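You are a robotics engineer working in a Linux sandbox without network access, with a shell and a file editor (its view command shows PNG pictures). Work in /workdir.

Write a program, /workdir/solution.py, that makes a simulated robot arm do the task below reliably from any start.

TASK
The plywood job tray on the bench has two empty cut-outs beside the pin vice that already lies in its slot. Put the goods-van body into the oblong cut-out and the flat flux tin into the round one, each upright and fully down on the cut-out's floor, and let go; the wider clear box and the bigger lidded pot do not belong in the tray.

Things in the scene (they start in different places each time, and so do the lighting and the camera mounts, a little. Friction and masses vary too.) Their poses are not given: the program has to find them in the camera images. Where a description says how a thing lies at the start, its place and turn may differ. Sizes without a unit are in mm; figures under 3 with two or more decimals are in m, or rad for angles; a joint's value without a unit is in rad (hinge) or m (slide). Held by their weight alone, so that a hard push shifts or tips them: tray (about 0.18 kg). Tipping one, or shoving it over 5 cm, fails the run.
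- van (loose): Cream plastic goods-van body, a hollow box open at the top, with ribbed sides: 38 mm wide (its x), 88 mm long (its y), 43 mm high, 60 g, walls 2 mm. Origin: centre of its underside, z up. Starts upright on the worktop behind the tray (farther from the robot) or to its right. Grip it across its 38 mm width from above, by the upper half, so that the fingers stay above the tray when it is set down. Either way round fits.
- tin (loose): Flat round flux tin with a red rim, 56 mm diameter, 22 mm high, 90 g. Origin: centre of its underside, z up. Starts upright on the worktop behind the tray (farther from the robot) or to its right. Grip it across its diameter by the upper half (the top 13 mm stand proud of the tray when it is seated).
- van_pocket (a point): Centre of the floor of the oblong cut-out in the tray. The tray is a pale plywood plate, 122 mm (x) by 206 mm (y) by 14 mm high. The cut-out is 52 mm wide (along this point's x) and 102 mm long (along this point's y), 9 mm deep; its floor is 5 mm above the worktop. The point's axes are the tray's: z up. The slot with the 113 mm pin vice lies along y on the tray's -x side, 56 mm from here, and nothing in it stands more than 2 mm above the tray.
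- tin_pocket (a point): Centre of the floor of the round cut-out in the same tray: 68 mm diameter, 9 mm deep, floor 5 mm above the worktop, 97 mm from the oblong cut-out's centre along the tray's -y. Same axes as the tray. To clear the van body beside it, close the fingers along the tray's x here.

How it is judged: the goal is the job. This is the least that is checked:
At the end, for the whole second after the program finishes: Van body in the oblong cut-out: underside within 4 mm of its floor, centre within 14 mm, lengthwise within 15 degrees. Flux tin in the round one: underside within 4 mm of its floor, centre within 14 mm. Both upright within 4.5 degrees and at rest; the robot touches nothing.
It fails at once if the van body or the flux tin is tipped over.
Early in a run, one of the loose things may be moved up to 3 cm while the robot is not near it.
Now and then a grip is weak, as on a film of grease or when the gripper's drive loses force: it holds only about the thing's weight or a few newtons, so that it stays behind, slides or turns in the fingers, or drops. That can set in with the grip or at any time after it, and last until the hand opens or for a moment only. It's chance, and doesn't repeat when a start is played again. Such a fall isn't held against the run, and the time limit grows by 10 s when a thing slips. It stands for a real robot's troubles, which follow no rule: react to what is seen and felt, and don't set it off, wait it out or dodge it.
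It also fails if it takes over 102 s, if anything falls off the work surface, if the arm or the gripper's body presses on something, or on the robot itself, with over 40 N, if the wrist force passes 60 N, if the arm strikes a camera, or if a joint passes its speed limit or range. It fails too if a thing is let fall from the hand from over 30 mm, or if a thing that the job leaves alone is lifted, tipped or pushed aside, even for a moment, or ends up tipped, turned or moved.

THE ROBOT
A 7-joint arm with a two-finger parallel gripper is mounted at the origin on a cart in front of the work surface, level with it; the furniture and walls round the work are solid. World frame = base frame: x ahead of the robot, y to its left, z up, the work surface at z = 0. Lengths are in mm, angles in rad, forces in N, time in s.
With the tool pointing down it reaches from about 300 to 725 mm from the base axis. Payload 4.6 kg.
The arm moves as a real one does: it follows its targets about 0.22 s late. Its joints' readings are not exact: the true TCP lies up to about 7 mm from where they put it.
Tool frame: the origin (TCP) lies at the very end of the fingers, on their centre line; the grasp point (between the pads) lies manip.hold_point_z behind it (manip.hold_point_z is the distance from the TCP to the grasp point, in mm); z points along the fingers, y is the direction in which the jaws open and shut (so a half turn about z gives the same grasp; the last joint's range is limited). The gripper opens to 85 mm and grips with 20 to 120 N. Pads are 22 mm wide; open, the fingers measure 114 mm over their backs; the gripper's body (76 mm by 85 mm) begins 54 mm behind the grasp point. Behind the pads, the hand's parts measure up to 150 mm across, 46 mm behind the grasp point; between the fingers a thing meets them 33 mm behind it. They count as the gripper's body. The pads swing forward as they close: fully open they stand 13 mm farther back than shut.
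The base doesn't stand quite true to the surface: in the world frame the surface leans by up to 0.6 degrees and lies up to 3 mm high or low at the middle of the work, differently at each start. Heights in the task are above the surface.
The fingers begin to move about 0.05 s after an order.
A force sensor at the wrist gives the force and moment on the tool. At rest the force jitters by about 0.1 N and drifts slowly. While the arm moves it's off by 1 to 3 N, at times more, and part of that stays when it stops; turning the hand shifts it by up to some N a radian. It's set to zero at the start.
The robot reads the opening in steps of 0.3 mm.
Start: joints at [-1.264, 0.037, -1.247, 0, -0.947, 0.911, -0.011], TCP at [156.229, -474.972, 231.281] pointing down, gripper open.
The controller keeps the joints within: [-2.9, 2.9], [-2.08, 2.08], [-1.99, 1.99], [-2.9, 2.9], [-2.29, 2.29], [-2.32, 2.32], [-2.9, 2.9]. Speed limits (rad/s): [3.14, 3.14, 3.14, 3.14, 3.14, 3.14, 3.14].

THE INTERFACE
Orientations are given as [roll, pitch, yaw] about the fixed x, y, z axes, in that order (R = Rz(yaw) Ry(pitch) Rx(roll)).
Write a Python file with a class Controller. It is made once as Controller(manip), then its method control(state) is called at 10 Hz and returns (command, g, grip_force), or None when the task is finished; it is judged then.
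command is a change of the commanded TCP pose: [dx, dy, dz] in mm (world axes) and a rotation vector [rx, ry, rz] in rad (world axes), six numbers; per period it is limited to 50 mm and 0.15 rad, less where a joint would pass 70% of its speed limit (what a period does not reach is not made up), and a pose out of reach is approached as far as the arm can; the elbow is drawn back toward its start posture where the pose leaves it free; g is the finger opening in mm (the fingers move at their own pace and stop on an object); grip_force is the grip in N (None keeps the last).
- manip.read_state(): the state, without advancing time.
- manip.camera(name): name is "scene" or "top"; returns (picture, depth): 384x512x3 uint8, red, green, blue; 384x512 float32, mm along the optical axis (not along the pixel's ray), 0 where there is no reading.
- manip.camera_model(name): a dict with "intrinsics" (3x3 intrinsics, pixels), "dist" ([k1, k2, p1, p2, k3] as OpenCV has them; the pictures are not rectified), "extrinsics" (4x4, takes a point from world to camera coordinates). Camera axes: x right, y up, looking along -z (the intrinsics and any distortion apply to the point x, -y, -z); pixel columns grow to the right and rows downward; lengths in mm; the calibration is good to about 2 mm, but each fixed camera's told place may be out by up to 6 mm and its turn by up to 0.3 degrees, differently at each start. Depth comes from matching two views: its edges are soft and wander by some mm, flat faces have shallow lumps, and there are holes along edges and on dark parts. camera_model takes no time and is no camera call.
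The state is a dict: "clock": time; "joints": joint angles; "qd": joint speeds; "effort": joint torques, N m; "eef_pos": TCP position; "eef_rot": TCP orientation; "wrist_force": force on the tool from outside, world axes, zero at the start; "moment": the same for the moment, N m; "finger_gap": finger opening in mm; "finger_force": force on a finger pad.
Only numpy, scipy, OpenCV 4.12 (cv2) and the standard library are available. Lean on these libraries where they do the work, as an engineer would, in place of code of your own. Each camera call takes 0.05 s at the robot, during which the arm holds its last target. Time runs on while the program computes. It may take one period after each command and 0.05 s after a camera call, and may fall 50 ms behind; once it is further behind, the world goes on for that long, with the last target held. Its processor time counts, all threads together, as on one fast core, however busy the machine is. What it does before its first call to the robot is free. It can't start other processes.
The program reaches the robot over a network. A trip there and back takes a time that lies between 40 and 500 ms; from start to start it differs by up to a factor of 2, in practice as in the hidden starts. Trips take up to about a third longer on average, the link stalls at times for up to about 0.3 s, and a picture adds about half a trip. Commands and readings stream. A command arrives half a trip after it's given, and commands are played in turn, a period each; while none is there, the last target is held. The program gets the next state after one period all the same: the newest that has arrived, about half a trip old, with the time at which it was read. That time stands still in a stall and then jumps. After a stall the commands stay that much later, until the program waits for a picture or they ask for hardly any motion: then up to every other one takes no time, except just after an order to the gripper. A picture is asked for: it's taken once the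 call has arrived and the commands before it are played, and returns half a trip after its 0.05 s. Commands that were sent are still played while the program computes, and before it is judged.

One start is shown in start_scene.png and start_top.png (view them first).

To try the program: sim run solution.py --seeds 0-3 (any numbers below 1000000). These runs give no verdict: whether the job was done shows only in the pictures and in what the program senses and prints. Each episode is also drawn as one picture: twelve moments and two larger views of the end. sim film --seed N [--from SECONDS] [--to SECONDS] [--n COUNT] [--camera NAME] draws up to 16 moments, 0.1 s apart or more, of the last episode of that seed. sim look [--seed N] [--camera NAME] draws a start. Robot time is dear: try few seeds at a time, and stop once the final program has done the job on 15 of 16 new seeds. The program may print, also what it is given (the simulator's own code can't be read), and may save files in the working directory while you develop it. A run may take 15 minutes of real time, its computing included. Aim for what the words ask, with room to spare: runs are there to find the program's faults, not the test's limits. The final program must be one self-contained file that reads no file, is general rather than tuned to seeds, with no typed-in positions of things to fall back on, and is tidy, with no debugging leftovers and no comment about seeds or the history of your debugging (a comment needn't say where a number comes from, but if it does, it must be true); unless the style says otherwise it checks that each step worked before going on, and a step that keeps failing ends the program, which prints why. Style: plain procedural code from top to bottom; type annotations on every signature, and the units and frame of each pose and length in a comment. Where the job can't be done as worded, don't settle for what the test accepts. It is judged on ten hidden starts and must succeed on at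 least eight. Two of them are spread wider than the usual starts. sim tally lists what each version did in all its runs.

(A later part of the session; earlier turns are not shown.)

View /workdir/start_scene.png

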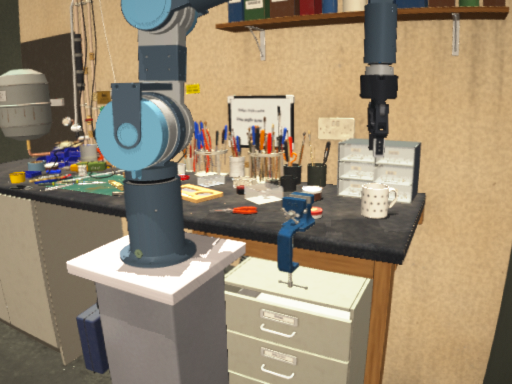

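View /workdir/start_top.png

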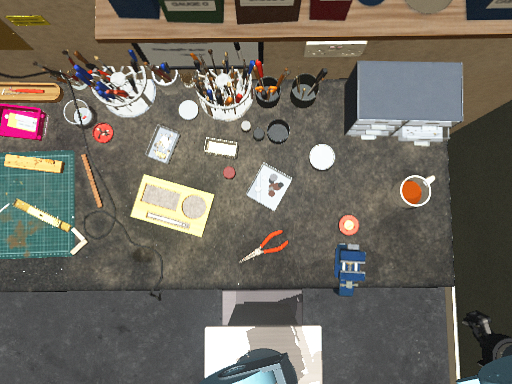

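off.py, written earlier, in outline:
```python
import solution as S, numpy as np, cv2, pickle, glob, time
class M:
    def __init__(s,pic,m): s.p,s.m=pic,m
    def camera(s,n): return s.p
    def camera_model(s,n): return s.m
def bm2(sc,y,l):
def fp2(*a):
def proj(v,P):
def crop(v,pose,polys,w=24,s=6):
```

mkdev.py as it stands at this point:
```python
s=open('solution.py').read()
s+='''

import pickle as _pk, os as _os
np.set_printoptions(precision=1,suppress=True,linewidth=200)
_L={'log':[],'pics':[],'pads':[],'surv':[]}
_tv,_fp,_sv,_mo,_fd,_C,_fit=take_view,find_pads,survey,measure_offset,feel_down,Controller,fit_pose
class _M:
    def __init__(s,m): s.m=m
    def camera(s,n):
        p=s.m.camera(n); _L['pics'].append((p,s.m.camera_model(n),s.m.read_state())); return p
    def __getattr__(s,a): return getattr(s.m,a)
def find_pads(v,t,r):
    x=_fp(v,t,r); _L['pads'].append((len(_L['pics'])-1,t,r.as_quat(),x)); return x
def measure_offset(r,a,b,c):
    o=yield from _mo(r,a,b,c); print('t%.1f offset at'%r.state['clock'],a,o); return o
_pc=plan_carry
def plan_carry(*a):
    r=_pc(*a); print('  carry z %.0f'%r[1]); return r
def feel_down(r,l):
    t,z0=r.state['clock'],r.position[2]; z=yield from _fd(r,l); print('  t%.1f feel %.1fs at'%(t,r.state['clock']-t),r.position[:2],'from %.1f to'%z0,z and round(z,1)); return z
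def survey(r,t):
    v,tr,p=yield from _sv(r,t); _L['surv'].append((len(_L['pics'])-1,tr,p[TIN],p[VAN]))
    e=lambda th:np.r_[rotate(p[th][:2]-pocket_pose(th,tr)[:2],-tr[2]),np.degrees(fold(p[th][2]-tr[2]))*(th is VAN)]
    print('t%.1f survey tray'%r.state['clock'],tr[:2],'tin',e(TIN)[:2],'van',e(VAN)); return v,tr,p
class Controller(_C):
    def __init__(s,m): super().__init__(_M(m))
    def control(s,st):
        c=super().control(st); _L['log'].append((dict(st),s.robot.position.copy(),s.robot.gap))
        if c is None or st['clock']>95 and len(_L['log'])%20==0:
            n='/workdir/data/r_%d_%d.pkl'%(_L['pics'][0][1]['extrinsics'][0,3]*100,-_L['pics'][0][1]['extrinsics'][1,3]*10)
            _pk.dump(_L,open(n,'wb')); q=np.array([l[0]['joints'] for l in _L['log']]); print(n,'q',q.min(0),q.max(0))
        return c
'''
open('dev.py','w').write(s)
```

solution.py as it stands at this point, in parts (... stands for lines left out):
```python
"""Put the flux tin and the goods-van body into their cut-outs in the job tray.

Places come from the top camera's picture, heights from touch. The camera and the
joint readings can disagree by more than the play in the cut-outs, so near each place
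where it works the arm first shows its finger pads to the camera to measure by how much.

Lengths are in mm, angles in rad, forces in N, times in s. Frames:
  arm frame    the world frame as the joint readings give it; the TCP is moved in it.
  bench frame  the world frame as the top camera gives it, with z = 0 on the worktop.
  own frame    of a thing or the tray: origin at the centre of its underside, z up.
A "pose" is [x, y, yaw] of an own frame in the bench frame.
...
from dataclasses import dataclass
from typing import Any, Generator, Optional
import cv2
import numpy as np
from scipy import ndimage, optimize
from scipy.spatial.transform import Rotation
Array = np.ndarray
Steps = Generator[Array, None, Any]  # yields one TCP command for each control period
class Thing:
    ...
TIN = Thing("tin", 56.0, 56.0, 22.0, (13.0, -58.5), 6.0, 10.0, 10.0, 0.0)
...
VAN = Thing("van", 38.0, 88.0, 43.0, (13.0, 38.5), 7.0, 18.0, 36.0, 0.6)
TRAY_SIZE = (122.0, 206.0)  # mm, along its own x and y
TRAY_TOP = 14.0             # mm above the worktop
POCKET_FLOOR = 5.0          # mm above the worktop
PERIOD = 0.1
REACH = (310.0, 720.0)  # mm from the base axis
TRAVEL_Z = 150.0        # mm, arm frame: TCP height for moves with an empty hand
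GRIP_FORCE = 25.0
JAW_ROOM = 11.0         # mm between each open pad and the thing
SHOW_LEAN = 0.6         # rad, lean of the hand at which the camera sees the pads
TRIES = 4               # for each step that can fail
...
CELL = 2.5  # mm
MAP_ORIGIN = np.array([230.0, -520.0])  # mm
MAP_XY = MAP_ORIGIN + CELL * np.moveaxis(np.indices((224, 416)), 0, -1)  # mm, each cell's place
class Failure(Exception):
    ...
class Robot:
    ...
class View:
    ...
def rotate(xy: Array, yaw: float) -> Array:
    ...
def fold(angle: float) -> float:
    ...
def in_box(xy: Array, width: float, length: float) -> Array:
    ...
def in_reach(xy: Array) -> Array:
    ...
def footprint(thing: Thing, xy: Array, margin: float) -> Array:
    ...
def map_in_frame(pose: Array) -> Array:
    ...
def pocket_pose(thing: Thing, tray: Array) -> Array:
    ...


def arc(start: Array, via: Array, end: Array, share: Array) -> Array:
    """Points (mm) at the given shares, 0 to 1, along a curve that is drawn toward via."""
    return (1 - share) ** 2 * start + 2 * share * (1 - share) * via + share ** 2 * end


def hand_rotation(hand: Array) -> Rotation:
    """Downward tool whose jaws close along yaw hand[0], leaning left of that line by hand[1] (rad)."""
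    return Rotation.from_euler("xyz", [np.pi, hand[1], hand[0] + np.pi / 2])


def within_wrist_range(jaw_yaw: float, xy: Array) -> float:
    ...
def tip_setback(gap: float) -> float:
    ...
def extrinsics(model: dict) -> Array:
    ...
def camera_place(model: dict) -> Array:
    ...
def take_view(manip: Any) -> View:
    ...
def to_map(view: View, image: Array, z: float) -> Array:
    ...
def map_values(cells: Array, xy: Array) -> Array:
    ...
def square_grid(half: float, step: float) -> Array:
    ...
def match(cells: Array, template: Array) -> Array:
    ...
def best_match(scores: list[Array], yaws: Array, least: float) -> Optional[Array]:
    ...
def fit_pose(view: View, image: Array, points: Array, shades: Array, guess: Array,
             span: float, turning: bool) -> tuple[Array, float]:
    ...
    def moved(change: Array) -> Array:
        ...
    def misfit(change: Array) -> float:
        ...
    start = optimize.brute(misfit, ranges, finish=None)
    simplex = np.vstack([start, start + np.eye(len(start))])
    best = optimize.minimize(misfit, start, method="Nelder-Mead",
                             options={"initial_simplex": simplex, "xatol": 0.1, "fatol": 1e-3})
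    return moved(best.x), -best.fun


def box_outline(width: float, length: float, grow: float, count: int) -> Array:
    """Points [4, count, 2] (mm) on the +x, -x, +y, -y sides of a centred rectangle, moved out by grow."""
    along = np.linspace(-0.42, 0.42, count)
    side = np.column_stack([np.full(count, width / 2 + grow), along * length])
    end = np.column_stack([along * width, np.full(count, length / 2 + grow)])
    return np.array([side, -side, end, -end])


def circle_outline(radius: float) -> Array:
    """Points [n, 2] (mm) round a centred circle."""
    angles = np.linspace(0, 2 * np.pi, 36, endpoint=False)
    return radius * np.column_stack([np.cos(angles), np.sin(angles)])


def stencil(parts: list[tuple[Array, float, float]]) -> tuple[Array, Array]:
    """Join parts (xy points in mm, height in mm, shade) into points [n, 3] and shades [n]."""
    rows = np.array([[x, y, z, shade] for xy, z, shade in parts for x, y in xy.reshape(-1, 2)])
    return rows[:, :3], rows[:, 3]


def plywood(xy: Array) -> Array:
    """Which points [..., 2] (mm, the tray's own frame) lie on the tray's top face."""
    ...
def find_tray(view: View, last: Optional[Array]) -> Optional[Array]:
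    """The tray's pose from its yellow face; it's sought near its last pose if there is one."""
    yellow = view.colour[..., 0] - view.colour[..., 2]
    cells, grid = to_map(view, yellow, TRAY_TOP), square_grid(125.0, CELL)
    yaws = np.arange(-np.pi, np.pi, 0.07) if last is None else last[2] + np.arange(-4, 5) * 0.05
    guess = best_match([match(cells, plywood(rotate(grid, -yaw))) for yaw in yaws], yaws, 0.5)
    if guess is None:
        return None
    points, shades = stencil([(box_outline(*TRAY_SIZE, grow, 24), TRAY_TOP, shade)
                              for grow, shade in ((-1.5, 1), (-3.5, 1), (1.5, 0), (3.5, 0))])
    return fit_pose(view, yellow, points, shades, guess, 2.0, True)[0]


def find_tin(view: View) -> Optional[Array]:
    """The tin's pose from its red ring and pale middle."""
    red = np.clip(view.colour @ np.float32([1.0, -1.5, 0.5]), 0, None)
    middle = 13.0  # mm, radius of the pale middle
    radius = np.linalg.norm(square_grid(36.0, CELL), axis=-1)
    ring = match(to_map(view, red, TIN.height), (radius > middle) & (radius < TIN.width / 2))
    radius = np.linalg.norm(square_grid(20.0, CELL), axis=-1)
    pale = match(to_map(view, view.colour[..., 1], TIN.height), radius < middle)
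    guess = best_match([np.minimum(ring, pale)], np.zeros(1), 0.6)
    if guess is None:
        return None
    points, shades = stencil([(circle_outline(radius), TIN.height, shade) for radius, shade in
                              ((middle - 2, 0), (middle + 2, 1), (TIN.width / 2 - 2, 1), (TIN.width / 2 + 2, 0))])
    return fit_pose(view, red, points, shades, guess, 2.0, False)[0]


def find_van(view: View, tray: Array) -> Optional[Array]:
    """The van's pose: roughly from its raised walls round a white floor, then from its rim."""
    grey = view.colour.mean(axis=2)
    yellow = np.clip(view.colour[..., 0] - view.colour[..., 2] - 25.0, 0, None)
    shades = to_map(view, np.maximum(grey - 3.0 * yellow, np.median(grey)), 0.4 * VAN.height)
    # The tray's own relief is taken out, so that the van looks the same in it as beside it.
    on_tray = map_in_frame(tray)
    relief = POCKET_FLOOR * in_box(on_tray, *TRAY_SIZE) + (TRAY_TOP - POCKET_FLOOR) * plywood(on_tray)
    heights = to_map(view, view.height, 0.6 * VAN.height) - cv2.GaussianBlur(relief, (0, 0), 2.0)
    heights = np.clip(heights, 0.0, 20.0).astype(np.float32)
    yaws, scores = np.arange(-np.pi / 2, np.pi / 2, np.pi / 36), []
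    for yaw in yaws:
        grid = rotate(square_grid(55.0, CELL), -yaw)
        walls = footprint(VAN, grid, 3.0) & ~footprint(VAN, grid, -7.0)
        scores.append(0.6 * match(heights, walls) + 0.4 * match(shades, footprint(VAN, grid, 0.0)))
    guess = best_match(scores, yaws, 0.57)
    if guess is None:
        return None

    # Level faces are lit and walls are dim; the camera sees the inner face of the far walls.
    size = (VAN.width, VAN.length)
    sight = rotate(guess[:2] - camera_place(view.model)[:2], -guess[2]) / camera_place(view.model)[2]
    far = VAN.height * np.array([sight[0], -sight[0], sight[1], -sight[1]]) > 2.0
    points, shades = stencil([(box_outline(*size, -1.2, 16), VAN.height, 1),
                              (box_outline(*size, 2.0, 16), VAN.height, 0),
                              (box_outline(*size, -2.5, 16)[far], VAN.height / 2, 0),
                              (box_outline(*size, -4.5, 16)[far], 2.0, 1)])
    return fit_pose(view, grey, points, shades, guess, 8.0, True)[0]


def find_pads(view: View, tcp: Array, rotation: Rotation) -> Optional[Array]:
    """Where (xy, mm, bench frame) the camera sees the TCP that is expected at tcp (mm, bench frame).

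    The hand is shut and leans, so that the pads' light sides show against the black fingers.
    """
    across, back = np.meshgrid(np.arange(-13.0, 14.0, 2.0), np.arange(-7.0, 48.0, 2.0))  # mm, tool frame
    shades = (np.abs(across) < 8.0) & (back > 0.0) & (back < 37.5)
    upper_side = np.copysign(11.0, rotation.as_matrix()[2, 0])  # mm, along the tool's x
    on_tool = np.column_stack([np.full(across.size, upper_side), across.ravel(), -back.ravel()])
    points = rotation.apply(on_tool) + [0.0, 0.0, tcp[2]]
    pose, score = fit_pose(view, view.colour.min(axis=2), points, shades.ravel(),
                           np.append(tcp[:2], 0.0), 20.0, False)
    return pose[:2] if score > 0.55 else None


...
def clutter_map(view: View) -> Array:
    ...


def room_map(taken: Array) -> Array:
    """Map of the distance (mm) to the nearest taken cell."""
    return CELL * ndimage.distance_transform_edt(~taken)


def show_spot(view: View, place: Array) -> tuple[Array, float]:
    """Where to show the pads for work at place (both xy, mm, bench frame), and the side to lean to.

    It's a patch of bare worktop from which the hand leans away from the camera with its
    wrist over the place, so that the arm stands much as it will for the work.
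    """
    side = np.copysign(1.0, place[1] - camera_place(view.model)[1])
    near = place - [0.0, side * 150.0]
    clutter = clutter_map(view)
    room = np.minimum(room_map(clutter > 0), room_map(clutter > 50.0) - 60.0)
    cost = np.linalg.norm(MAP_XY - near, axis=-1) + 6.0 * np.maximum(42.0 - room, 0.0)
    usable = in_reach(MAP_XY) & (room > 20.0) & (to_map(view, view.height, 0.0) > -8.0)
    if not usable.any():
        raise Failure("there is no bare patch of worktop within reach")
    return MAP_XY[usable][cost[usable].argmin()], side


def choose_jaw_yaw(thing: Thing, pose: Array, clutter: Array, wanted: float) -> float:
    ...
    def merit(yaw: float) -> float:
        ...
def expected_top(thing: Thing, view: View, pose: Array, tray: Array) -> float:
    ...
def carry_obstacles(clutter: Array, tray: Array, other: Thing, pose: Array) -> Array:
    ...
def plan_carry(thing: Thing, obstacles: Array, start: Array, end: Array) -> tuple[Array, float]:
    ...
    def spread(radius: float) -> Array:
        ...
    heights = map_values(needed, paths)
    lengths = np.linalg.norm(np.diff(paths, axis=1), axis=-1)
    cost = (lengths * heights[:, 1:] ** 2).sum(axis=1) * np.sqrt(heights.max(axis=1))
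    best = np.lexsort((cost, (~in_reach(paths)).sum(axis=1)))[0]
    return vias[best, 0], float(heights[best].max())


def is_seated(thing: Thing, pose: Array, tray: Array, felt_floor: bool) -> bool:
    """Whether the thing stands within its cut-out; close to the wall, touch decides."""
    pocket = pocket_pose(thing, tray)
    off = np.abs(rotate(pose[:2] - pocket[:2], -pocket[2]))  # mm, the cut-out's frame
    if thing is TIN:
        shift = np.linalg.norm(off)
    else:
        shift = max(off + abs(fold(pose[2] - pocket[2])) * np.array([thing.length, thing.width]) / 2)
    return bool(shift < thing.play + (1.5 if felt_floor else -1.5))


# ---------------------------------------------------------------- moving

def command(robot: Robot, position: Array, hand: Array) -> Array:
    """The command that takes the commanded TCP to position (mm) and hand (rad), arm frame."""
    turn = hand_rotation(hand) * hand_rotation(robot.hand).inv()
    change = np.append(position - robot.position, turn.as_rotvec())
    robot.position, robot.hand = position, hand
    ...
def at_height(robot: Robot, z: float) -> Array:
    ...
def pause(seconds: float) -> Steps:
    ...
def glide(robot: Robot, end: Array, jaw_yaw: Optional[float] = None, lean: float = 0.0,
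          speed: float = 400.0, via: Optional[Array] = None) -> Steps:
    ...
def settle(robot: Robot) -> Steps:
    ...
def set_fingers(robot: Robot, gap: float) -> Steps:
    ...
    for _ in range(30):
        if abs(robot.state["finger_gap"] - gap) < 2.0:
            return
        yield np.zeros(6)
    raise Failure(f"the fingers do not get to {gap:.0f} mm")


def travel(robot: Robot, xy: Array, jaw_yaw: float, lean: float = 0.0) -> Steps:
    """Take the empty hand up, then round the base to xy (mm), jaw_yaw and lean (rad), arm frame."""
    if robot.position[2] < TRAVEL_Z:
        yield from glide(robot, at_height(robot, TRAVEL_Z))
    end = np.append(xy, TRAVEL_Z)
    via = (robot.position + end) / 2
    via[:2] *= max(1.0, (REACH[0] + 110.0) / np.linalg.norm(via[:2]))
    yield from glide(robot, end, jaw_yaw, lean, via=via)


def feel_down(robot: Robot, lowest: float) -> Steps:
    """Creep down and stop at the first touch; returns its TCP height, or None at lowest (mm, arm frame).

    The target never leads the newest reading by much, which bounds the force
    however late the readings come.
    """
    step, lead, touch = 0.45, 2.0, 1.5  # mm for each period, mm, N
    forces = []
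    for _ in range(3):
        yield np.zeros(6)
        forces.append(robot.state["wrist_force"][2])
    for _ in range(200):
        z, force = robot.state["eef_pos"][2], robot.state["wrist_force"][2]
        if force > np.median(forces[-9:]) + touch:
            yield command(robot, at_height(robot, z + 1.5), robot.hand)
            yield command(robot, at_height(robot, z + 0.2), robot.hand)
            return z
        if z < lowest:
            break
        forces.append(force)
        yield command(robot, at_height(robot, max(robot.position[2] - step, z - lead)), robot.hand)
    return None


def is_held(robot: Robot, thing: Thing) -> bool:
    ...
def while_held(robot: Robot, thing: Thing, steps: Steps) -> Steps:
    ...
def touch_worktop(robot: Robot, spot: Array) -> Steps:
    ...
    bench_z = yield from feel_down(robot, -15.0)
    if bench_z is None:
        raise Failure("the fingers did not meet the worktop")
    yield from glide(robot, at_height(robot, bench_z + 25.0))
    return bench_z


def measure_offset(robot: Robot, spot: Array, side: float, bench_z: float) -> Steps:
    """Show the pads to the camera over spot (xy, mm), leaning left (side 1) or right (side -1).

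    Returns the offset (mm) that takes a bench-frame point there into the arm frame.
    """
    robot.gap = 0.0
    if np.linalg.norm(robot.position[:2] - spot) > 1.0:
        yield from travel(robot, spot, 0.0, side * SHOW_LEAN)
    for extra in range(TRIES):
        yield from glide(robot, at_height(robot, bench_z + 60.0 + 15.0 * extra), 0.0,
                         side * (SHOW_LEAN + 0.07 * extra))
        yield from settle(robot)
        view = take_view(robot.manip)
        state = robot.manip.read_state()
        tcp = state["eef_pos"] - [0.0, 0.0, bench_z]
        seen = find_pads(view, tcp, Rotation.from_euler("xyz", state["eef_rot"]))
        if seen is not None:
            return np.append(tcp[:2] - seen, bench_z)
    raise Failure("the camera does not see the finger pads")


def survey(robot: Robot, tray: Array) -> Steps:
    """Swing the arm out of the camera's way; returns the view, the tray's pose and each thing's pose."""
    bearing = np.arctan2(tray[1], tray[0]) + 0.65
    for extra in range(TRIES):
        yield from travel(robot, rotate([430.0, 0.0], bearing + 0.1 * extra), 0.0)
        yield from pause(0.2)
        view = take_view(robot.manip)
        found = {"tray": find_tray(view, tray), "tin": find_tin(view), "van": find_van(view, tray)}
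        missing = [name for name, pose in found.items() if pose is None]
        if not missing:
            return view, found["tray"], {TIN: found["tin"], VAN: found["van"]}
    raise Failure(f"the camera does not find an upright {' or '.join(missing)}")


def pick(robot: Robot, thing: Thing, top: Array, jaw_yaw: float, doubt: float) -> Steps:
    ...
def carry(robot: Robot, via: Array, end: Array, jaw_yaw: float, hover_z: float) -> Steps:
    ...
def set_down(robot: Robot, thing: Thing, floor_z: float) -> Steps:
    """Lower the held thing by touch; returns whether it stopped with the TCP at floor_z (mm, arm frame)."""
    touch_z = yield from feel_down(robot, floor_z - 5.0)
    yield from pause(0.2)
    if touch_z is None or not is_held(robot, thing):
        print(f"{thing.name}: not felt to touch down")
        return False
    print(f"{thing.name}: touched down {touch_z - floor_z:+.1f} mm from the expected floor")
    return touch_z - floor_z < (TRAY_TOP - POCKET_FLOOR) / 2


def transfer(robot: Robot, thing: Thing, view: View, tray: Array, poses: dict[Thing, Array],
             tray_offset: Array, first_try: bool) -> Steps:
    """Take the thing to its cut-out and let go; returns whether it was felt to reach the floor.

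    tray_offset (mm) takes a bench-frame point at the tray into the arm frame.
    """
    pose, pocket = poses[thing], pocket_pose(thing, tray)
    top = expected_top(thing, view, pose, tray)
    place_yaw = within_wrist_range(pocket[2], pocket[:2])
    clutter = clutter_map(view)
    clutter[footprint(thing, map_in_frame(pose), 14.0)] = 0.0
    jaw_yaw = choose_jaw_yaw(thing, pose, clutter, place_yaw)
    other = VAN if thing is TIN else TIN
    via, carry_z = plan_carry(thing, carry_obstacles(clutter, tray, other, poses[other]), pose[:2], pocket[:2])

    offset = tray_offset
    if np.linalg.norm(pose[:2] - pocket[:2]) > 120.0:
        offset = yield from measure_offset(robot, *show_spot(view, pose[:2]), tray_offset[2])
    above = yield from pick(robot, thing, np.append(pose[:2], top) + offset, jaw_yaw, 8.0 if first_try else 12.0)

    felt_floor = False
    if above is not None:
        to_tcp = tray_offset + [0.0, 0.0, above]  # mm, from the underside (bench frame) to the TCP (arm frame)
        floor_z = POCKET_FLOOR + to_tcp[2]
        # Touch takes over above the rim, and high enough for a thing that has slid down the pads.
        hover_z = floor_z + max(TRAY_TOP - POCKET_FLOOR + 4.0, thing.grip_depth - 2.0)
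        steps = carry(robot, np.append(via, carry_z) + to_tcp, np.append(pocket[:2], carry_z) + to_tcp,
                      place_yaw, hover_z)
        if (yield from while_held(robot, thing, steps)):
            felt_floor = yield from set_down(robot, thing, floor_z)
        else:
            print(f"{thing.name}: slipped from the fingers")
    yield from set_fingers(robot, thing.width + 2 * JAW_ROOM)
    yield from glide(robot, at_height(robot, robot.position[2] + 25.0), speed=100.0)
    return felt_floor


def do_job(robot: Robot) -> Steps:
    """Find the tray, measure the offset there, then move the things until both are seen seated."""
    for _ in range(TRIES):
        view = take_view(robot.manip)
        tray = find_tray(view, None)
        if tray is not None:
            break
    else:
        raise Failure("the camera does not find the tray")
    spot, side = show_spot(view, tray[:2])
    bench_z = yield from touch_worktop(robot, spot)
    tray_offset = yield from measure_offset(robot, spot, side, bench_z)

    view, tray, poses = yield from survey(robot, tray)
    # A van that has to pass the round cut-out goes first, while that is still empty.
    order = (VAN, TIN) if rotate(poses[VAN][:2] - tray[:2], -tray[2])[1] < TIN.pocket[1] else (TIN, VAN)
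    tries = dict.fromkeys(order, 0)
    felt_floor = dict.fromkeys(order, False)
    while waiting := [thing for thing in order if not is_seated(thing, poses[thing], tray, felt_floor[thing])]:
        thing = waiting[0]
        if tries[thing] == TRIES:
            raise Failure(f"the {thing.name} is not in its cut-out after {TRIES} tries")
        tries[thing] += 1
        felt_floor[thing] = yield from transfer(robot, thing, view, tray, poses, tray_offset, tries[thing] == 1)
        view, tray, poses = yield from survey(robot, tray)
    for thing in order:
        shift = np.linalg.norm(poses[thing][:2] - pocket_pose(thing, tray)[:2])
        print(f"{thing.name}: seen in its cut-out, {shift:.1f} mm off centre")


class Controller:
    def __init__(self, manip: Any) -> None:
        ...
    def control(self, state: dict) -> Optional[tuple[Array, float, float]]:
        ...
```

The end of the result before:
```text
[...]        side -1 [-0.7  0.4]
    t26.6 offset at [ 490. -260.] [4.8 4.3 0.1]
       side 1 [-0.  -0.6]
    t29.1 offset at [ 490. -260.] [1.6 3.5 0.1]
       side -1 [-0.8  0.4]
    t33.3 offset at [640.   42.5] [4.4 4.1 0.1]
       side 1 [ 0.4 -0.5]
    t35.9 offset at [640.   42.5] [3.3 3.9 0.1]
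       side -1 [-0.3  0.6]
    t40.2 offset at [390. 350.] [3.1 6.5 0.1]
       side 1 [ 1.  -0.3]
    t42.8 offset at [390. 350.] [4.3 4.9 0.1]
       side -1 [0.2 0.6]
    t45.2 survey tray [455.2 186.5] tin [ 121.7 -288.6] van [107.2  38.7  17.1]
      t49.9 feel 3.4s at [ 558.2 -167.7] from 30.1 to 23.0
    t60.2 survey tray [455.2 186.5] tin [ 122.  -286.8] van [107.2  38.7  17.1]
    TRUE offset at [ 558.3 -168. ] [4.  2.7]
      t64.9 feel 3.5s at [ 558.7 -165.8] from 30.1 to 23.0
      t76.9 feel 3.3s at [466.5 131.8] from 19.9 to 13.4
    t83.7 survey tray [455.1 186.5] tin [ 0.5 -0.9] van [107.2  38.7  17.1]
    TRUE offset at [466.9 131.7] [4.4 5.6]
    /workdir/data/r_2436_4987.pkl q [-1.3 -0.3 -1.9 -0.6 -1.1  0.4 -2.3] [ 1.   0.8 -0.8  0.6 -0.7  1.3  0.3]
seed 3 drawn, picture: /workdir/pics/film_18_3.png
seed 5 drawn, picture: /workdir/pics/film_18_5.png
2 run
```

```bash
cd /workdir; rm data/r_*; cat > v4.py <<'E'
from off import *
out=[]
for f in sorted(glob.glob('old/r_*')):
    L=pickle.load(open(f,'rb'))
    i,tr,tin,van=L['surv'][-1]
    v=S.take_view(M(*L['pics'][i][:2])); info.clear(); p=S.find_van(v,tr); pk=S.pocket_pose(S.VAN,tr)
    e=np.r_[S.rotate(p[:2]-pk[:2],-tr[2]),np.degrees(S.fold(p[2]-tr[2]))];print(f,e,info)
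    a=crop(v,pk,[],22,9);b=crop(v,p,[(B(38,88),43)],22,9)
    out.append(np.vstack([a[60:-60],b[60:-60]]))
while len(out)%4: out.append(out[0]*0)
cv2.imwrite('pics/z.png',np.vstack([np.hstack(out[i:i+4]) for i in range(0,len(out),4)]))
E
python3 v4.py
```

View /workdir/pics/z.png

```text
old/r_2314_4860.pkl [ 0.92  2.21 -1.32] ['m0.77/0.48', 'f0.61 d[-0.2 -0.3]']
old/r_2314_4860.pkl~ [ 0.69  1.96 -0.78] ['m0.73/0.50', 'f0.63 d[-0.3 -0.6]']
old/r_2436_4987.pkl [-2.96  0.86  4.43] ['m0.74/0.47', 'f0.60 d[-5.9 -0.3]']
old/r_2570_5076.pkl [0.86 0.67 1.19] ['m0.74/0.45', 'f0.63 d[-0.8 -1.4]']
old/r_2640_5230.pkl [ 2.32 -1.5  -0.89] ['m0.78/0.45', 'f0.66 d[-1.5 -1.9]']
old/r_2995_5194.pkl [ 0.18 -5.53 -0.88] ['m0.79/0.48', 'f0.48 d[-3.8 -8.3]']
old/r_3383_5025.pkl [-1.67  1.64  0.19] ['m0.74/0.46', 'f0.49 d[-2.6  2. ]']
```

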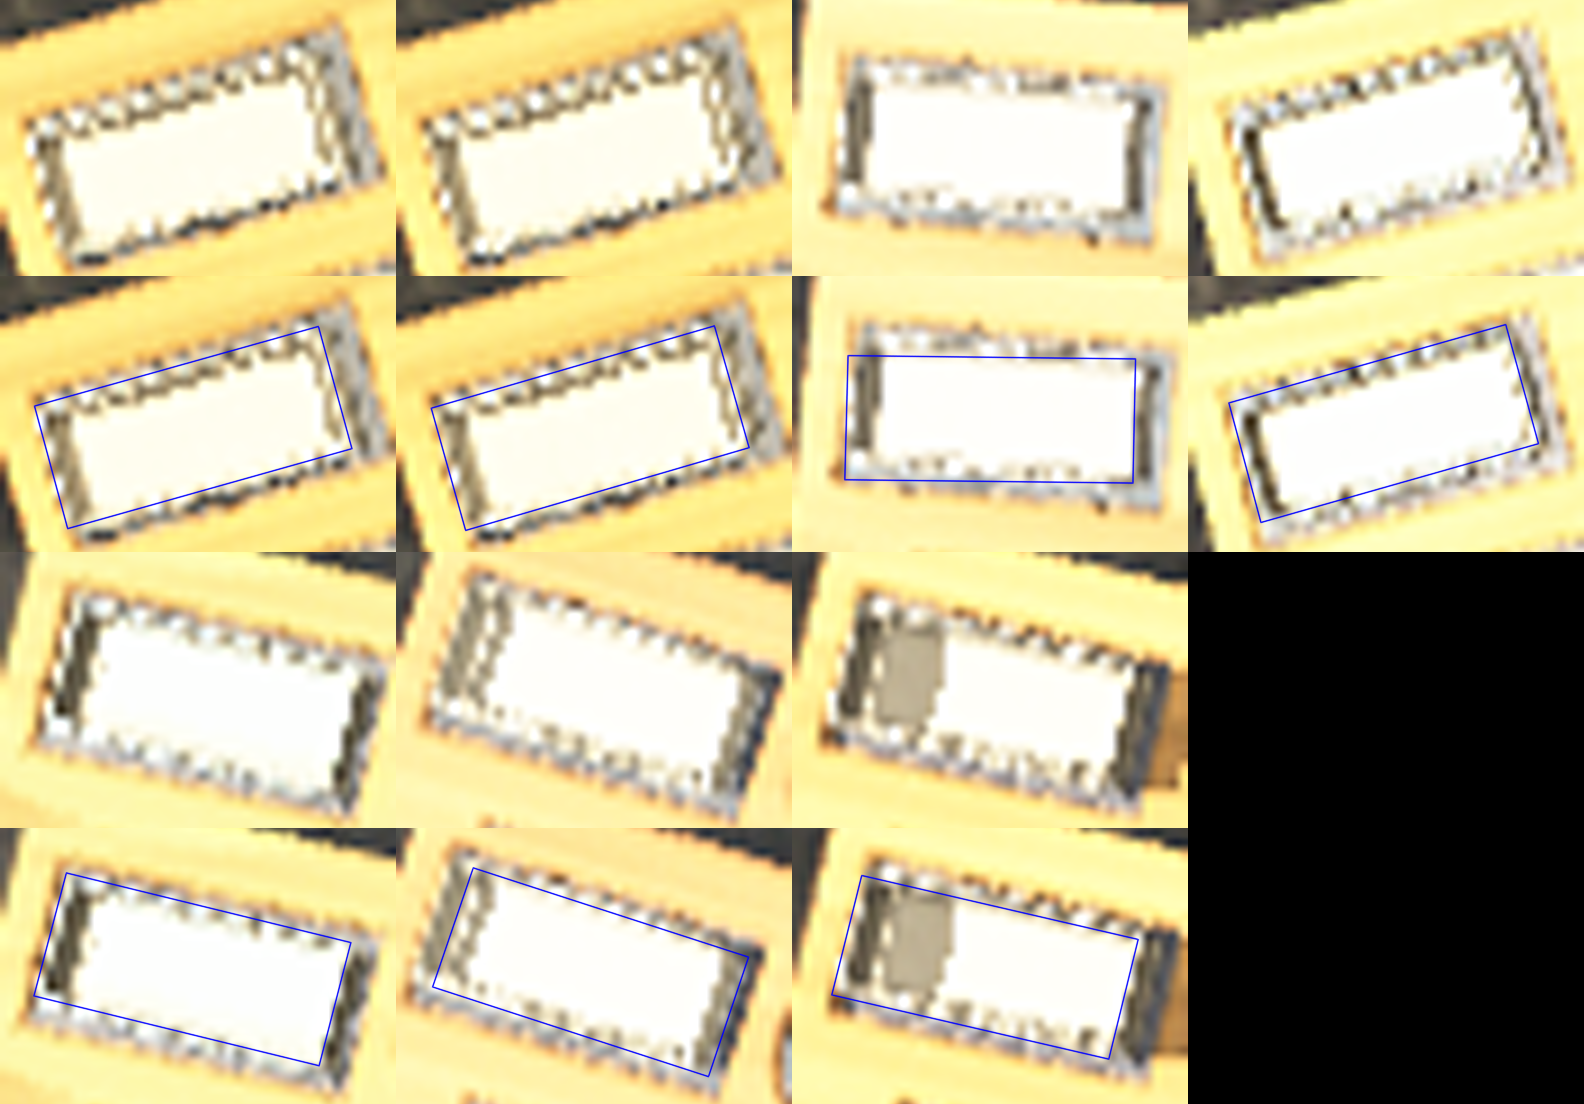

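```bash
cd /workdir; cat > v5.py <<'E'
from off import *
from solution import *
cases=[]
for f in sorted(glob.glob('old/r_*')+glob.glob('data/r_*')):
    L=pickle.load(open(f,'rb'))
    for i,tr,tin,van in (L['surv'][0],L['surv'][-1]):
        v=S.take_view(M(*L['pics'][i][:2])); G=[]
        S.fit_pose=lambda *a:(G.append(a[4]),fp(*a))[1]
        p=S.find_van(v,tr); pk=S.pocket_pose(S.VAN,tr)
        intray=np.linalg.norm(p[:2]-pk[:2])<20
        cases.append((intray,v,G[0],pk if intray else p))
def dense(v,g,wall,out,step=2.0,core=99):
    sight=rotate(g[:2]-camera_place(v.model)[:2],-g[2])/camera_place(v.model)[2]
    P=square_grid(60,step).reshape(-1,2)+[step/2,step/2];Q=P+sight*43
    P,Q=[a[(in_box(P,48,98)|in_box(Q,44,94))&~(in_box(P,34-2*core,84-2*core)&in_box(Q,34-2*core,84-2*core)&(core<50))] for a in (P,Q)]
    sh=np.select([in_box(P,34,84)&in_box(Q,34,84),in_box(P,34,84),in_box(P,38,88),in_box(Q,38,88)],[1,wall,1,wall],out)
    return np.c_[P,np.full(len(P),43)],sh
def img(v,k,blur):
    grey=v.colour.mean(2);y=np.clip(v.colour[...,0]-v.colour[...,2]-25,0,None)
    im={0:grey,1:v.colour[...,2].copy(),2:np.maximum(grey-3*y,np.minimum(grey,130)),3:np.maximum(grey-1.5*y,np.minimum(grey,150))}[k]
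    return cv2.GaussianBlur(im,(0,0),blur) if blur else im
for k in (0,1,2):
  for wall,out,core in ((0,0,99),(0,.4,99),(0,.4,5),(.2,.2,5)):
    E=[[],[]]
    for it,v,g,ref in cases:
        p,sc=fp(v,img(v,k,0),*dense(v,g,wall,out,2.0,core),g,8.0,True)
        E[int(it)].append(np.r_[rotate(p[:2]-ref[:2],-ref[2]),np.degrees(fold(p[2]-ref[2])),sc])
    T=np.array(E[1]);Bn=np.array(E[0]);np.set_printoptions(precision=1)
    print(k,wall,out,core,'x',T[:,0],'y',T[:,1],'a',T[:,2],'s%.2f'%T[:,3].min(),'| bench max',np.abs(Bn[:,:3]).max(0),'s%.2f'%Bn[:,3].min())
E
python3 v5.py
```

```text
0 0 0 99 x [-2.  -1.8 -1.3 -0.5  0.5  0.8 -1.6] y [ 2.   1.6  0.4  0.8 -1.5  2.1  0.6] a [-1.1 -1.6 -1.3  2.1 -1.5  0.4  2.1] s0.63 | bench max [1.2 0.4 1.3] s0.78
0 0 0.4 99 x [-2.8 -2.9 -0.5 -0.4  0.5  1.  -1.8] y [ 2.1  1.8  0.2  0.8 -1.6  2.1  0.4] a [-0.8 -0.7  0.1  1.9 -1.5  1.5  1.7] s0.67 | bench max [4.1 0.8 1. ] s0.68
0 0 0.4 5 x [-2.8 -2.9 -0.4 -0.4  0.5  1.4 -2.1] y [ 2.1  1.8  0.3  0.8 -1.7  2.4  0.6] a [-0.7 -0.8  0.2  2.  -1.6  1.5  1.3] s0.61 | bench max [4.  0.7 0.6] s0.56
0 0.2 0.2 5 x [-2.  -1.8 -1.4 -0.4  0.4  0.8 -1.9] y [ 2.1  1.6  0.3  0.8 -1.5  2.5  0.8] a [-1.1 -1.6 -1.3  2.1 -1.5  0.4  2.4] s0.55 | bench max [1.2 0.4 1.1] s0.69
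1 0 0 99 x [-3.7 -3.9 -2.4 -0.3  0.3  1.8 -2.8] y [ 2.1  1.8  0.3  0.8 -1.6  2.1  0.6] a [-0.9 -1.4  4.6  2.3 -1.9  1.7  6.9] s0.66 | bench max [2.3 0.5 2.5] s0.79
1 0 0.4 99 x [-3.3 -3.7 -0.2 -0.4  0.4  1.7 -2.7] y [ 2.2  1.9  0.2  0.7 -1.9  1.9  0.4] a [-0.9 -1.2  0.2  1.9 -1.7  1.5  3.1] s0.67 | bench max [3.9 0.9 0.9] s0.72
1 0 0.4 5 x [-3.4 -3.7 -0.2 -0.4  0.4  1.7 -3.3] y [ 2.2  1.9  0.2  0.7 -1.9  2.2  0.6] a [-0.9 -1.1  0.2  1.9 -1.7  1.8  2.2] s0.60 | bench max [3.9 0.7 0.8] s0.60
1 0.2 0.2 5 x [-3.7 -3.9 -2.5 -0.3  0.3  1.9 -3. ] y [ 2.1  1.8  0.2  0.7 -1.6  2.3  0.9] a [-0.8 -1.4  4.5  2.3 -1.8  1.9  4.4] s0.60 | bench max [2.3 0.4 2.5] s0.69
2 0 0 99 x [-3.8 -4.  -2.5 -0.5 -0.4  1.7 -2.3] y [ 2.1  2.   0.1  0.7 -1.7  1.3 -0.4] a [-0.7 -0.8  4.5  1.9 -0.8  3.9  9.4] s0.63 | bench max [2.6 0.5 1.5] s0.76
2 0 0.4 99 x [-3.4 -3.7 -2.8 -0.5  0.2  3.  -3.6] y [ 2.   1.9  0.2  0.6 -1.8 -2.5  0.2] a [-0.9 -1.   3.7  1.9 -1.3 -1.1  2.9] s0.62 | bench max [4.1 5.9 0.6] s0.69
2 0 0.4 5 x [-3.5 -3.7 -2.9 -0.6  0.2  1.5 -4. ] y [ 2.   1.9  0.1  0.7 -1.8  1.6  0.5] a [-0.9 -1.1  3.9  1.9 -1.3  2.5  3. ] s0.58 | bench max [4.1 0.8 0.5] s0.57
2 0.2 0.2 5 x [-3.8 -4.1 -2.5 -0.6 -0.5  1.7 -3.9] y [ 2.1  2.   0.1  0.7 -1.8  2.   0.9] a [-0.7 -1.1  4.6  1.9 -0.7  4.5  3.3] s0.58 | bench max [2.5 0.4 1.3] s0.67
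```

```bash
cd /workdir; python3 - <<'E'
s=open('solution.py').read()
def R(a,b,n=1):
    global s
    assert s.count(a)==n,(a,s.count(a)); s=s.replace(a,b)
a=s.index("    # Level faces are lit");b=s.index("def find_pads")
s=s[:a]+'''    # The rim and the floor are lit and the walls are dim. Follow lines of sight from the
    # rim's level down to the floor's to tell which of them the camera sees where.
    camera = camera_place(view.model)
    at_rim = square_grid(60.0, 2.0).reshape(-1, 2) + 1.0  # mm, own frame
    at_floor = at_rim + rotate(guess[:2] - camera[:2], -guess[2]) * VAN.height / camera[2]
    opening = footprint(VAN, at_rim, -2.0)
    lit = np.where(opening, footprint(VAN, at_floor, -2.0), footprint(VAN, at_rim, 0.0))
    near = footprint(VAN, at_rim, 5.0) | footprint(VAN, at_floor, 3.0)
    points, shades = stencil([(at_rim[near & lit], VAN.height, 1), (at_rim[near & ~lit], VAN.height, 0)])
    return fit_pose(view, grey, points, shades, guess, 8.0, True)[0]


'''+s[b:]
R('''def box_outline(width: float, length: float, grow: float, count: int) -> Array:
    """Points [4, count, 2] (mm) on the +x, -x, +y, -y sides of a centred rectangle, moved out by grow."""
    along = np.linspace(-0.42, 0.42, count)
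    side = np.column_stack([np.full(count, width / 2 + grow), along * length])
    end = np.column_stack([along * width, np.full(count, length / 2 + grow)])
    return np.array([side, -side, end, -end])
''','''def box_outline(width: float, length: float) -> Array:
    """Points [n, 2] (mm) on the sides of a centred rectangle, short of its corners."""
    along, half = np.linspace(-0.42, 0.42, 24), np.full(24, 0.5)
    side, end = np.column_stack([half, along]), np.column_stack([along, half])
    return np.vstack([side, -side, end, -end]) * [width, length]
''')
R('''    points, shades = stencil([(box_outline(*TRAY_SIZE, grow, 24), TRAY_TOP, shade)
                              for grow, shade in ((-1.5, 1), (-3.5, 1), (1.5, 0), (3.5, 0))])''','''    points, shades = stencil(TRAY_TOP, [(box_outline(*np.add(TRAY_SIZE, 2 * outside)), outside < 0)
                                        for outside in (-3.5, -1.5, 1.5, 3.5)])''')
R('''    points, shades = stencil([(circle_outline(radius), TIN.height, shade) for radius, shade in
                              ((middle - 2, 0), (middle + 2, 1), (TIN.width / 2 - 2, 1), (TIN.width / 2 + 2, 0))])''','''    points, shades = stencil(TIN.height, [(circle_outline(edge + beside), middle < edge + beside < rim)
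                                          for edge in (middle, rim) for beside in (-2.0, 2.0)])''')
R("    middle = 13.0  # mm, radius of the pale middle\n","    middle, rim = 13.0, TIN.width / 2  # mm, the red ring's inner and outer radius\n")
R("(radius < TIN.width / 2))","(radius < rim))")
R("stencil([(at_rim[near & lit], VAN.height, 1), (at_rim[near & ~lit], VAN.height, 0)])","stencil(VAN.height, [(at_rim[near & lit], True), (at_rim[near & ~lit], False)])")
R('''def stencil(parts: list[tuple[Array, float, float]]) -> tuple[Array, Array]:
    """Join parts (xy points in mm, height in mm, shade) into points [n, 3] and shades [n]."""
    rows = np.array([[x, y, z, shade] for xy, z, shade in parts for x, y in xy.reshape(-1, 2)])''','''def stencil(z: float, parts: list[tuple[Array, bool]]) -> tuple[Array, Array]:
    """Join parts (xy points in mm, whether bright) at height z (mm) into points [n, 3] and shades [n]."""
    rows = np.array([[x, y, z, bright] for xy, bright in parts for x, y in xy])''')
R('''joint readings can disagree by more than the play in the cut-outs, so near each place
where it works the arm first shows its finger pads to the camera to measure by how much.''','''joint readings can disagree by more than the play in the cut-outs, so the arm first
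shows its finger pads to the camera beside the tray to measure by how much. A thing counts
as seated once it has been felt to reach its cut-out's floor and is then seen there.''')
R('''    upper_side = np.copysign(11.0, rotation.as_matrix()[2, 0])  # mm, along the tool's x
    on_tool = np.column_stack([np.full(across.size, upper_side),''','''    on_tool = np.column_stack([np.full(across.size, -11.0),''')
R("The hand is shut and leans, so","The hand is shut and leans left, so")
a=s.index("def show_spot");b=s.index("    clutter = clutter_map(view)\n    room")
s=s[:a]+'''def bare_spot(view: View, near: Array) -> Array:
    """A roomy patch of bare worktop close to near (both xy, mm, bench frame)."""
'''+s[b:]
R("argmin()], side","argmin()]")
R("TRIES = 4 ","SHORTFALL = 0.01        # share of its reach by which the true TCP falls short of the reading\nTRIES = 4 ")
R('''def hand_rotation(''','''def to_arm(point: Array, offset: Array) -> Array:
    """A bench-frame point in the arm frame, given the measured offset (all xyz, mm)."""
    return point * [1 + SHORTFALL, 1 + SHORTFALL, 1] + offset


def hand_rotation(''')
a=s.index("def is_seated");b=s.index("# ---------------------------------------------------------------- moving")
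s=s[:a]+'''def in_pocket(thing: Thing, pose: Array, tray: Array) -> bool:
    """Whether the thing lies within its cut-out's outline, as near as the camera can tell."""
    pocket = pocket_pose(thing, tray)
    off = np.abs(rotate(pose[:2] - pocket[:2], -pocket[2]))  # mm, the cut-out's frame
    if thing is TIN:
        return np.linalg.norm(off) < thing.play + 1.0
    swing = abs(fold(pose[2] - pocket[2])) * np.array([thing.length, thing.width]) / 2  # mm, at the corners
    return max(off + swing) < thing.play + 3.0


'''+s[b:]
R('''def travel(robot: Robot, xy: Array, jaw_yaw: float, lean: float = 0.0) -> Steps:
    """Take the empty hand up, then round the base to xy (mm), jaw_yaw and lean (rad), arm frame."""''','''def travel(robot: Robot, xy: Array, jaw_yaw: float) -> Steps:
    """Take the empty hand up, then round the base to xy (mm) and jaw_yaw (rad), arm frame."""''')
R("glide(robot, end, jaw_yaw, lean, via=via)","glide(robot, end, jaw_yaw, via=via)")
R("0.45, 2.0, 1.5 ","0.45, 1.8, 1.5 ")
a=s.index("def measure_offset(");b=s.index("def survey(")
s=s[:a]+'''def measure_offset(robot: Robot, bench_z: float, place: Array) -> Steps:
    """Lean the shut hand and show its pads to the camera; returns the offset (mm) for to_arm.

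    bench_z (mm, arm frame) is the worktop's height here. The reading is taken to hold at
    place (xy, mm, bench frame), which lies about under the leaning wrist.
    """
    for extra in range(TRIES):
        yield from glide(robot, at_height(robot, bench_z + 50.0 + 15.0 * extra), 0.0, SHOW_LEAN + 0.07 * extra)
        yield from settle(robot)
        view = take_view(robot.manip)
        state = robot.manip.read_state()
        tcp = state["eef_pos"] - [0.0, 0.0, bench_z]
        seen = find_pads(view, tcp, Rotation.from_euler("xyz", state["eef_rot"]))
        if seen is not None:
            return np.append(tcp[:2] - seen - SHORTFALL * place, bench_z)
    raise Failure("the camera does not see the finger pads")


'''+s[b:]
R('''             tray_offset: Array, first_try''','''             offset: Array, first_try''')
R('''returns whether it was felt to reach the floor.

    tray_offset (mm) takes a bench-frame point at the tray into the arm frame.
    """''','''returns whether it was felt to reach the floor."""''')
a=s.index("    offset = tray_offset\n");b=s.index("        if (yield from while_held(")
s=s[:a]+'''    felt_floor = False
    doubt = 8.0 if first_try else 12.0  # mm; after a fall the thing may lie tilted or on something
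    above = yield from pick(robot, thing, to_arm(np.append(pose[:2], top), offset), jaw_yaw, doubt)
    if above is not None:
        floor_z = POCKET_FLOOR + above + offset[2]  # mm, arm frame: the TCP with the thing seated
        # Touch takes over above the rim, and high enough for a thing that has slid down the pads.
        hover_z = floor_z + max(TRAY_TOP - POCKET_FLOOR + 4.0, thing.grip_depth - 2.0)
        steps = carry(robot, to_arm(np.append(via, carry_z + above), offset),
                      to_arm(np.append(pocket[:2], carry_z + above), offset), place_yaw, hover_z)
'''+s[b:]
R('''    spot, side = show_spot(view, tray[:2])
    bench_z = yield from touch_worktop(robot, spot)
    tray_offset = yield from measure_offset(robot, spot, side, bench_z)
''','''    bench_z = yield from touch_worktop(robot, bare_spot(view, tray[:2] - [0.0, 150.0]))
    offset = yield from measure_offset(robot, bench_z, pocket_pose(TIN, tray)[:2])
''')
R("[thing for thing in order if not is_seated(thing, poses[thing], tray, felt_floor[thing])]:","[thing for thing in order\n                      if not (felt_floor[thing] and in_pocket(thing, poses[thing], tray))]:")
R("poses, tray_offset, tries","poses, offset, tries")
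R("< (TRAY_TOP - POCKET_FLOOR) / 2\n","< 0.55 * (TRAY_TOP - POCKET_FLOOR)\n")
R("The reading is taken to hold at\n    place (xy, mm, bench frame), which lies about under the leaning wrist.","The reading is taken to hold at\n    place (xy, mm, bench frame), which lies between the pads and the leaning wrist.")
open('solution.py','w').write(s)
s=open('mkdev.py').read()
R('''def measure_offset(r,a,b,c):
    o=yield from _mo(r,a,b,c); print('t%.1f offset at'%r.state['clock'],a,o); return o''','''def measure_offset(r,a,b):
    o=yield from _mo(r,a,b); print('t%.1f offset at'%r.state['clock'],r.position[:2],o); return o''')
open('mkdev.py','w').write(s)
E
cat > v6.py <<'E'
from off import *
import sys
for f in sorted(glob.glob(sys.argv[1])):
    L=pickle.load(open(f,'rb'));info.clear()
    v=S.take_view(M(*L['pics'][0][:2]));tr=S.find_tray(v,None);a=[tr,S.find_tin(v),S.find_van(v,tr)]
    v2=S.take_view(M(*L['pics'][L['surv'][0][0]][:2]));b=[S.find_tray(v2,tr),S.find_tin(v2),S.find_van(v2,tr)]
    d=cv2.GaussianBlur(np.abs(S.to_map(v,v.colour,15)-S.to_map(v2,v2.colour,15)).max(2),(0,0),2)
    ch=(d>70)&(S.MAP_XY[...,0]>430)&(S.MAP_XY[...,1]<420)
    F=[(round(l[0]['clock']),l[0]['wrist_force'][2]) for l in L['log']]
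    print(f,'moved',[round(float(np.linalg.norm(x[:2]-y[:2])),1) for x,y in zip(a,b)],'changed',ch.sum(),S.MAP_XY[ch].mean(0) if ch.any() else '','Fmax',max(F,key=lambda x:x[1]),[i for i in info if i[0]=='m'][:3])
E
python3 v6.py 'old/r_*'; python3 - <<'E'
import pickle,numpy as np
np.set_printoptions(precision=1,suppress=True)
L=pickle.load(open('/workdir/old/r_2436_4987.pkl','rb'))
for s,p,g in L['log']:
    if 29<s['clock']<33.5: print('%.2f'%s['clock'],s['eef_pos'],g,'%.1f %.1f'%(s['finger_gap'],s['finger_force']),s['wrist_force'])
E
```

```text
old/r_2314_4860.pkl moved [0.0, 0.2, 20.7] changed 688 [581.62 294.04] Fmax (10, np.float64(36.20639361952253)) ['m0.90/0.46', 'm0.90/0.40', 'm0.79/0.48']
old/r_2314_4860.pkl~ moved [0.0, 0.2, 20.6] changed 686 [581.57 294.05] Fmax (9, np.float64(29.222001156978553)) ['m0.90/0.46', 'm0.90/0.40', 'm0.79/0.48']
old/r_2436_4987.pkl moved [0.0, 0.1, 20.6] changed 690 [594.95 252.11] Fmax (51, np.float64(29.156642596273095)) ['m0.78/0.43', 'm0.91/0.41', 'm0.79/0.48']
old/r_2570_5076.pkl moved [23.3, 0.0, 0.1] changed 890 [478.6  147.85] Fmax (10, np.float64(24.000575894701008)) ['m0.76/0.38', 'm0.91/0.40', 'm0.78/0.47']
old/r_2640_5230.pkl moved [0.0, 0.1, 17.7] changed 629 [ 581.42 -175.23] Fmax (9, np.float64(29.204364164142106)) ['m0.79/0.45', 'm0.88/0.40', 'm0.77/0.46']
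old/r_2995_5194.pkl moved [0.0, 0.0, 16.0] changed 594 [618.33 363.9 ] Fmax (8, np.float64(25.235929431029646)) ['m0.84/0.46', 'm0.93/0.40', 'm0.83/0.46']
old/r_3383_5025.pkl moved [29.1, 0.1, 0.0] changed 1285 [495.53 230.07] Fmax (9, np.float64(24.181721342825284)) ['m0.75/0.41', 'm0.93/0.43', 'm0.77/0.49']
29.07 [ 557.  -169.1   28.9] 78.0 78.0 0.0 [-1.4 -1.1 -0. ]
29.17 [ 557.1 -169.1   27. ] 78.0 78.0 0.0 [-1.3 -0.9 -0. ]
29.27 [ 557.2 -169.1   23. ] 78.0 78.0 0.0 [-1.3 -1.1  0.4]
29.37 [ 557.1 -169.1   18.3] 78.0 78.0 0.0 [-1.4 -1.2  0.2]
29.47 [ 557.  -169.1   14.1] 78.0 78.0 0.0 [-1.6 -0.9 -0.3]
29.57 [ 556.9 -169.1   11.2] 78.0 78.0 0.0 [-1.2 -0.6 -0.2]
29.67 [ 557.  -169.1    9.8] 78.0 78.0 0.0 [-1.1 -0.9 -0.2]
29.77 [ 557.  -169.1    9.3] 0.0 78.0 0.0 [-1.2 -0.9 -0.3]
29.87 [ 557.1 -169.1    9. ] 0.0 78.0 0.0 [-1.3 -0.9  0.1]
29.97 [ 557.1 -169.1    8.9] 0.0 78.0 0.0 [-1.3 -1.   0.4]
30.07 [ 557.1 -169.1    8.9] 0.0 78.0 0.0 [-1.5 -1.1  0.2]
30.17 [ 557.1 -169.1    8.8] 0.0 68.9 0.0 [-1.3 -0.8  0.1]
30.27 [ 557.1 -169.1    8.9] 0.0 54.5 23.0 [-3.6 -0.  29.1]
30.37 [ 557.2 -169.2    9. ] 0.0 54.5 23.1 [-4.3  0.4 17.6]
30.47 [ 557.2 -169.1    8.9] 0.0 54.2 28.1 [-1.7 -1.1 -1.3]
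30.57 [ 557.1 -169.1    8.8] 0.0 55.0 11.0 [-1.5 -0.9 -0.8]
30.67 [ 557.1 -169.1    8.8] 0.0 55.0 8.6 [-1.4 -0.9  0.2]
30.77 [ 557.1 -169.1    8.8] 0.0 55.0 8.6 [-1.4 -1.2  0.2]
30.87 [ 557.1 -169.1    8.8] 0.0 55.0 8.6 [-1.5 -0.9 -0. ]
30.97 [ 557.1 -169.1    9.1] 0.0 55.0 8.5 [-1.2 -0.9 -1. ]
31.07 [ 556.7 -169.    12.5] 0.0 55.0 6.5 [-1.2 -1.2 -1. ]
31.17 [ 556.9 -169.1   18.9] 0.0 52.6 0.0 [-2.  -1.1 -0.2]
31.27 [ 557.1 -169.1   27. ] 78.0 37.1 0.0 [-1.5 -0.6 -0.5]
31.37 [ 557.2 -169.2   35.8] 78.0 21.4 0.0 [-1.  -0.8 -0.8]
31.47 [ 557.3 -169.2   44.2] 78.0 5.1 0.0 [-1.2 -0.9 -0.4]
31.57 [ 557.3 -169.2   51.2] 78.0 0.0 0.0 [-1.2 -1.1  0.3]
31.67 [ 557.3 -169.2   55.7] 78.0 9.6 0.0 [-1.2 -0.8  0.3]
31.77 [ 557.1 -169.1   57.9] 78.0 24.6 0.0 [-1.2 -1.4  0.1]
31.87 [ 557.  -169.1   58.8] 78.0 39.5 0.0 [-1.5 -1.  -0.2]
31.97 [ 557.  -169.1   59.2] 78.0 54.5 0.0 [-1.4 -0.9 -0.3]
32.07 [ 557.  -169.1   59.3] 78.0 68.9 0.0 [-1.2 -0.8 -0.3]
32.17 [ 557.  -169.1   59.5] 78.0 78.0 0.0 [-1.4 -1.1 -0.3]
32.27 [ 557.  -169.1   59.5] 78.0 78.0 0.0 [-1.3 -1.1 -0.3]
32.37 [ 557.  -169.1   59.5] 78.0 78.0 0.0 [-1.4 -1.  -0.4]
32.47 [ 557.  -169.1   59.5] 78.0 78.0 0.0 [-1.4 -0.7 -0.2]
32.57 [ 557.  -169.1   59.8] 78.0 78.0 0.0 [-1.4 -1.1 -0.4]
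32.67 [ 556.9 -169.1   61.8] 78.0 78.0 0.0 [-1.1 -1.1 -0.4]
32.77 [ 557.  -169.1   67. ] 78.0 78.0 0.0 [-1.3 -0.7 -0.2]
32.87 [ 557.2 -169.1   74. ] 78.0 78.0 0.0 [-1.9 -1.2 -0.4]
32.97 [ 557.3 -169.2   80. ] 78.0 78.0 0.0 [-1.4 -1.6 -0.3]
33.07 [ 557.1 -169.1   85.5] 78.0 78.0 0.0 [-1.4 -1.  -0.5]
33.17 [ 557.  -169.1   94. ] 78.0 78.0 0.0 [-1.6 -0.9 -0.6]
33.27 [ 557.1 -169.1  106.2] 78.0 78.0 0.0 [-1.2 -1.1 -0.4]
33.37 [ 557.4 -169.2  120.4] 78.0 78.0 0.0 [-0.9 -1.6  0.2]
33.47 [ 557.5 -169.3  133.6] 78.0 78.0 0.0 [-1.4 -1.5  0.8]
```

```bash
cd /workdir; python3 mkdev.py; python3 - <<'E'
s=open('solution.py').read()
s+='''
def do_job(robot):
    last=None
    while robot.state['clock']<16:
        im=robot.manip.camera('top')[0].astype(np.float32); t=robot.manip.read_state()['clock']
        if last is not None:
            n=(cv2.GaussianBlur(np.abs(im-last).max(2),(0,0),1)>50).sum()
            if n>10: print('change at %.1f'%t,n)
        last=im
        yield from pause(0.3)
'''
open('ex3.py','w').write(s)
import pickle,glob,numpy as np
for f in sorted(glob.glob('old/r_*')):
    L=pickle.load(open(f,'rb'));seg=[];cur=[]
    for s,p,g in L['log']:
        if g==0 and s['finger_gap']>30 and s['finger_force']>1: cur.append((s['finger_force'],s['finger_gap'],s['wrist_force'][2]))
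        elif cur: seg.append(np.array(cur));cur=[]
    for c in seg:
        if len(c)>5: print(f,len(c),'force',c[:6,0].round(0),c[5:,0].min().round(1),c[5:,0].max().round(1),'gap',c[5:,1].min().round(1),c[5:,1].max().round(1),'Fz close',c[:5,2].max().round(),'later',c[5:,2].max().round())
E
sim run ex3.py --seeds 0-7 | grep -v -e peaks -e drawn
```

```text
old/r_2314_4860.pkl 107 force [24. 24. 24. 24. 24. 24.] 23.8 28.2 gap 54.2 54.5 Fz close 15.0 later 19.0
old/r_2314_4860.pkl 94 force [26. 26. 26. 26. 26. 26.] 25.2 27.7 gap 37.9 37.9 Fz close 11.0 later 22.0
old/r_2314_4860.pkl~ 110 force [23. 23. 23. 23. 23. 23.] 23.4 28.3 gap 54.2 54.5 Fz close 16.0 later 20.0
old/r_2314_4860.pkl~ 87 force [26. 26. 26. 26. 26. 26.] 25.2 28.1 gap 37.9 37.9 Fz close 11.0 later 25.0
old/r_2436_4987.pkl 9 force [23. 23. 28. 11.  9.  9.] 6.5 8.6 gap 55.0 55.0 Fz close 29.0 later 0.0
old/r_2436_4987.pkl 110 force [23. 23. 23. 23. 23. 23.] 23.1 27.8 gap 54.2 54.5 Fz close 29.0 later 18.0
old/r_2436_4987.pkl 94 force [24. 24. 24. 24. 24. 24.] 23.9 27.0 gap 37.9 37.9 Fz close 13.0 later 17.0
old/r_2570_5076.pkl 106 force [23. 23. 23. 23. 23. 23.] 23.1 28.3 gap 54.2 54.5 Fz close 18.0 later 21.0
old/r_2570_5076.pkl 94 force [24. 24. 24. 24. 24. 24.] 23.6 27.1 gap 38.2 38.2 Fz close 14.0 later 21.0
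old/r_2640_5230.pkl 131 force [25. 25. 25. 25. 25. 25.] 25.0 26.9 gap 37.9 37.9 Fz close 13.0 later 14.0
old/r_2640_5230.pkl 91 force [24. 24. 24. 24. 24. 24.] 23.6 28.3 gap 54.2 54.5 Fz close 16.0 later 22.0
old/r_2995_5194.pkl 108 force [23. 23. 23. 23. 23. 23.] 23.1 28.5 gap 54.2 54.5 Fz close 20.0 later 23.0
old/r_2995_5194.pkl 83 force [25. 25. 25. 25. 25. 25.] 24.6 27.1 gap 37.9 37.9 Fz close 12.0 later 17.0
old/r_3383_5025.pkl 81 force [23. 23. 23. 23. 23. 23.] 22.8 28.0 gap 54.2 54.5 Fz close 19.0 later 19.0
old/r_3383_5025.pkl 75 force [25. 25. 25. 25. 25. 25.] 24.7 27.1 gap 37.9 37.9 Fz close 13.0 later 17.0
seed 0: ran (18.0 s)
seed 1: ran (18.1 s)
seed 2: ran (17.6 s)
seed 3: ran (18.11 s)
seed 4: ran (17.8 s)
seed 5: ran (17.89 s)
seed 6: ran (18.08 s)
seed 7: ran (17.72 s)
8 run
```

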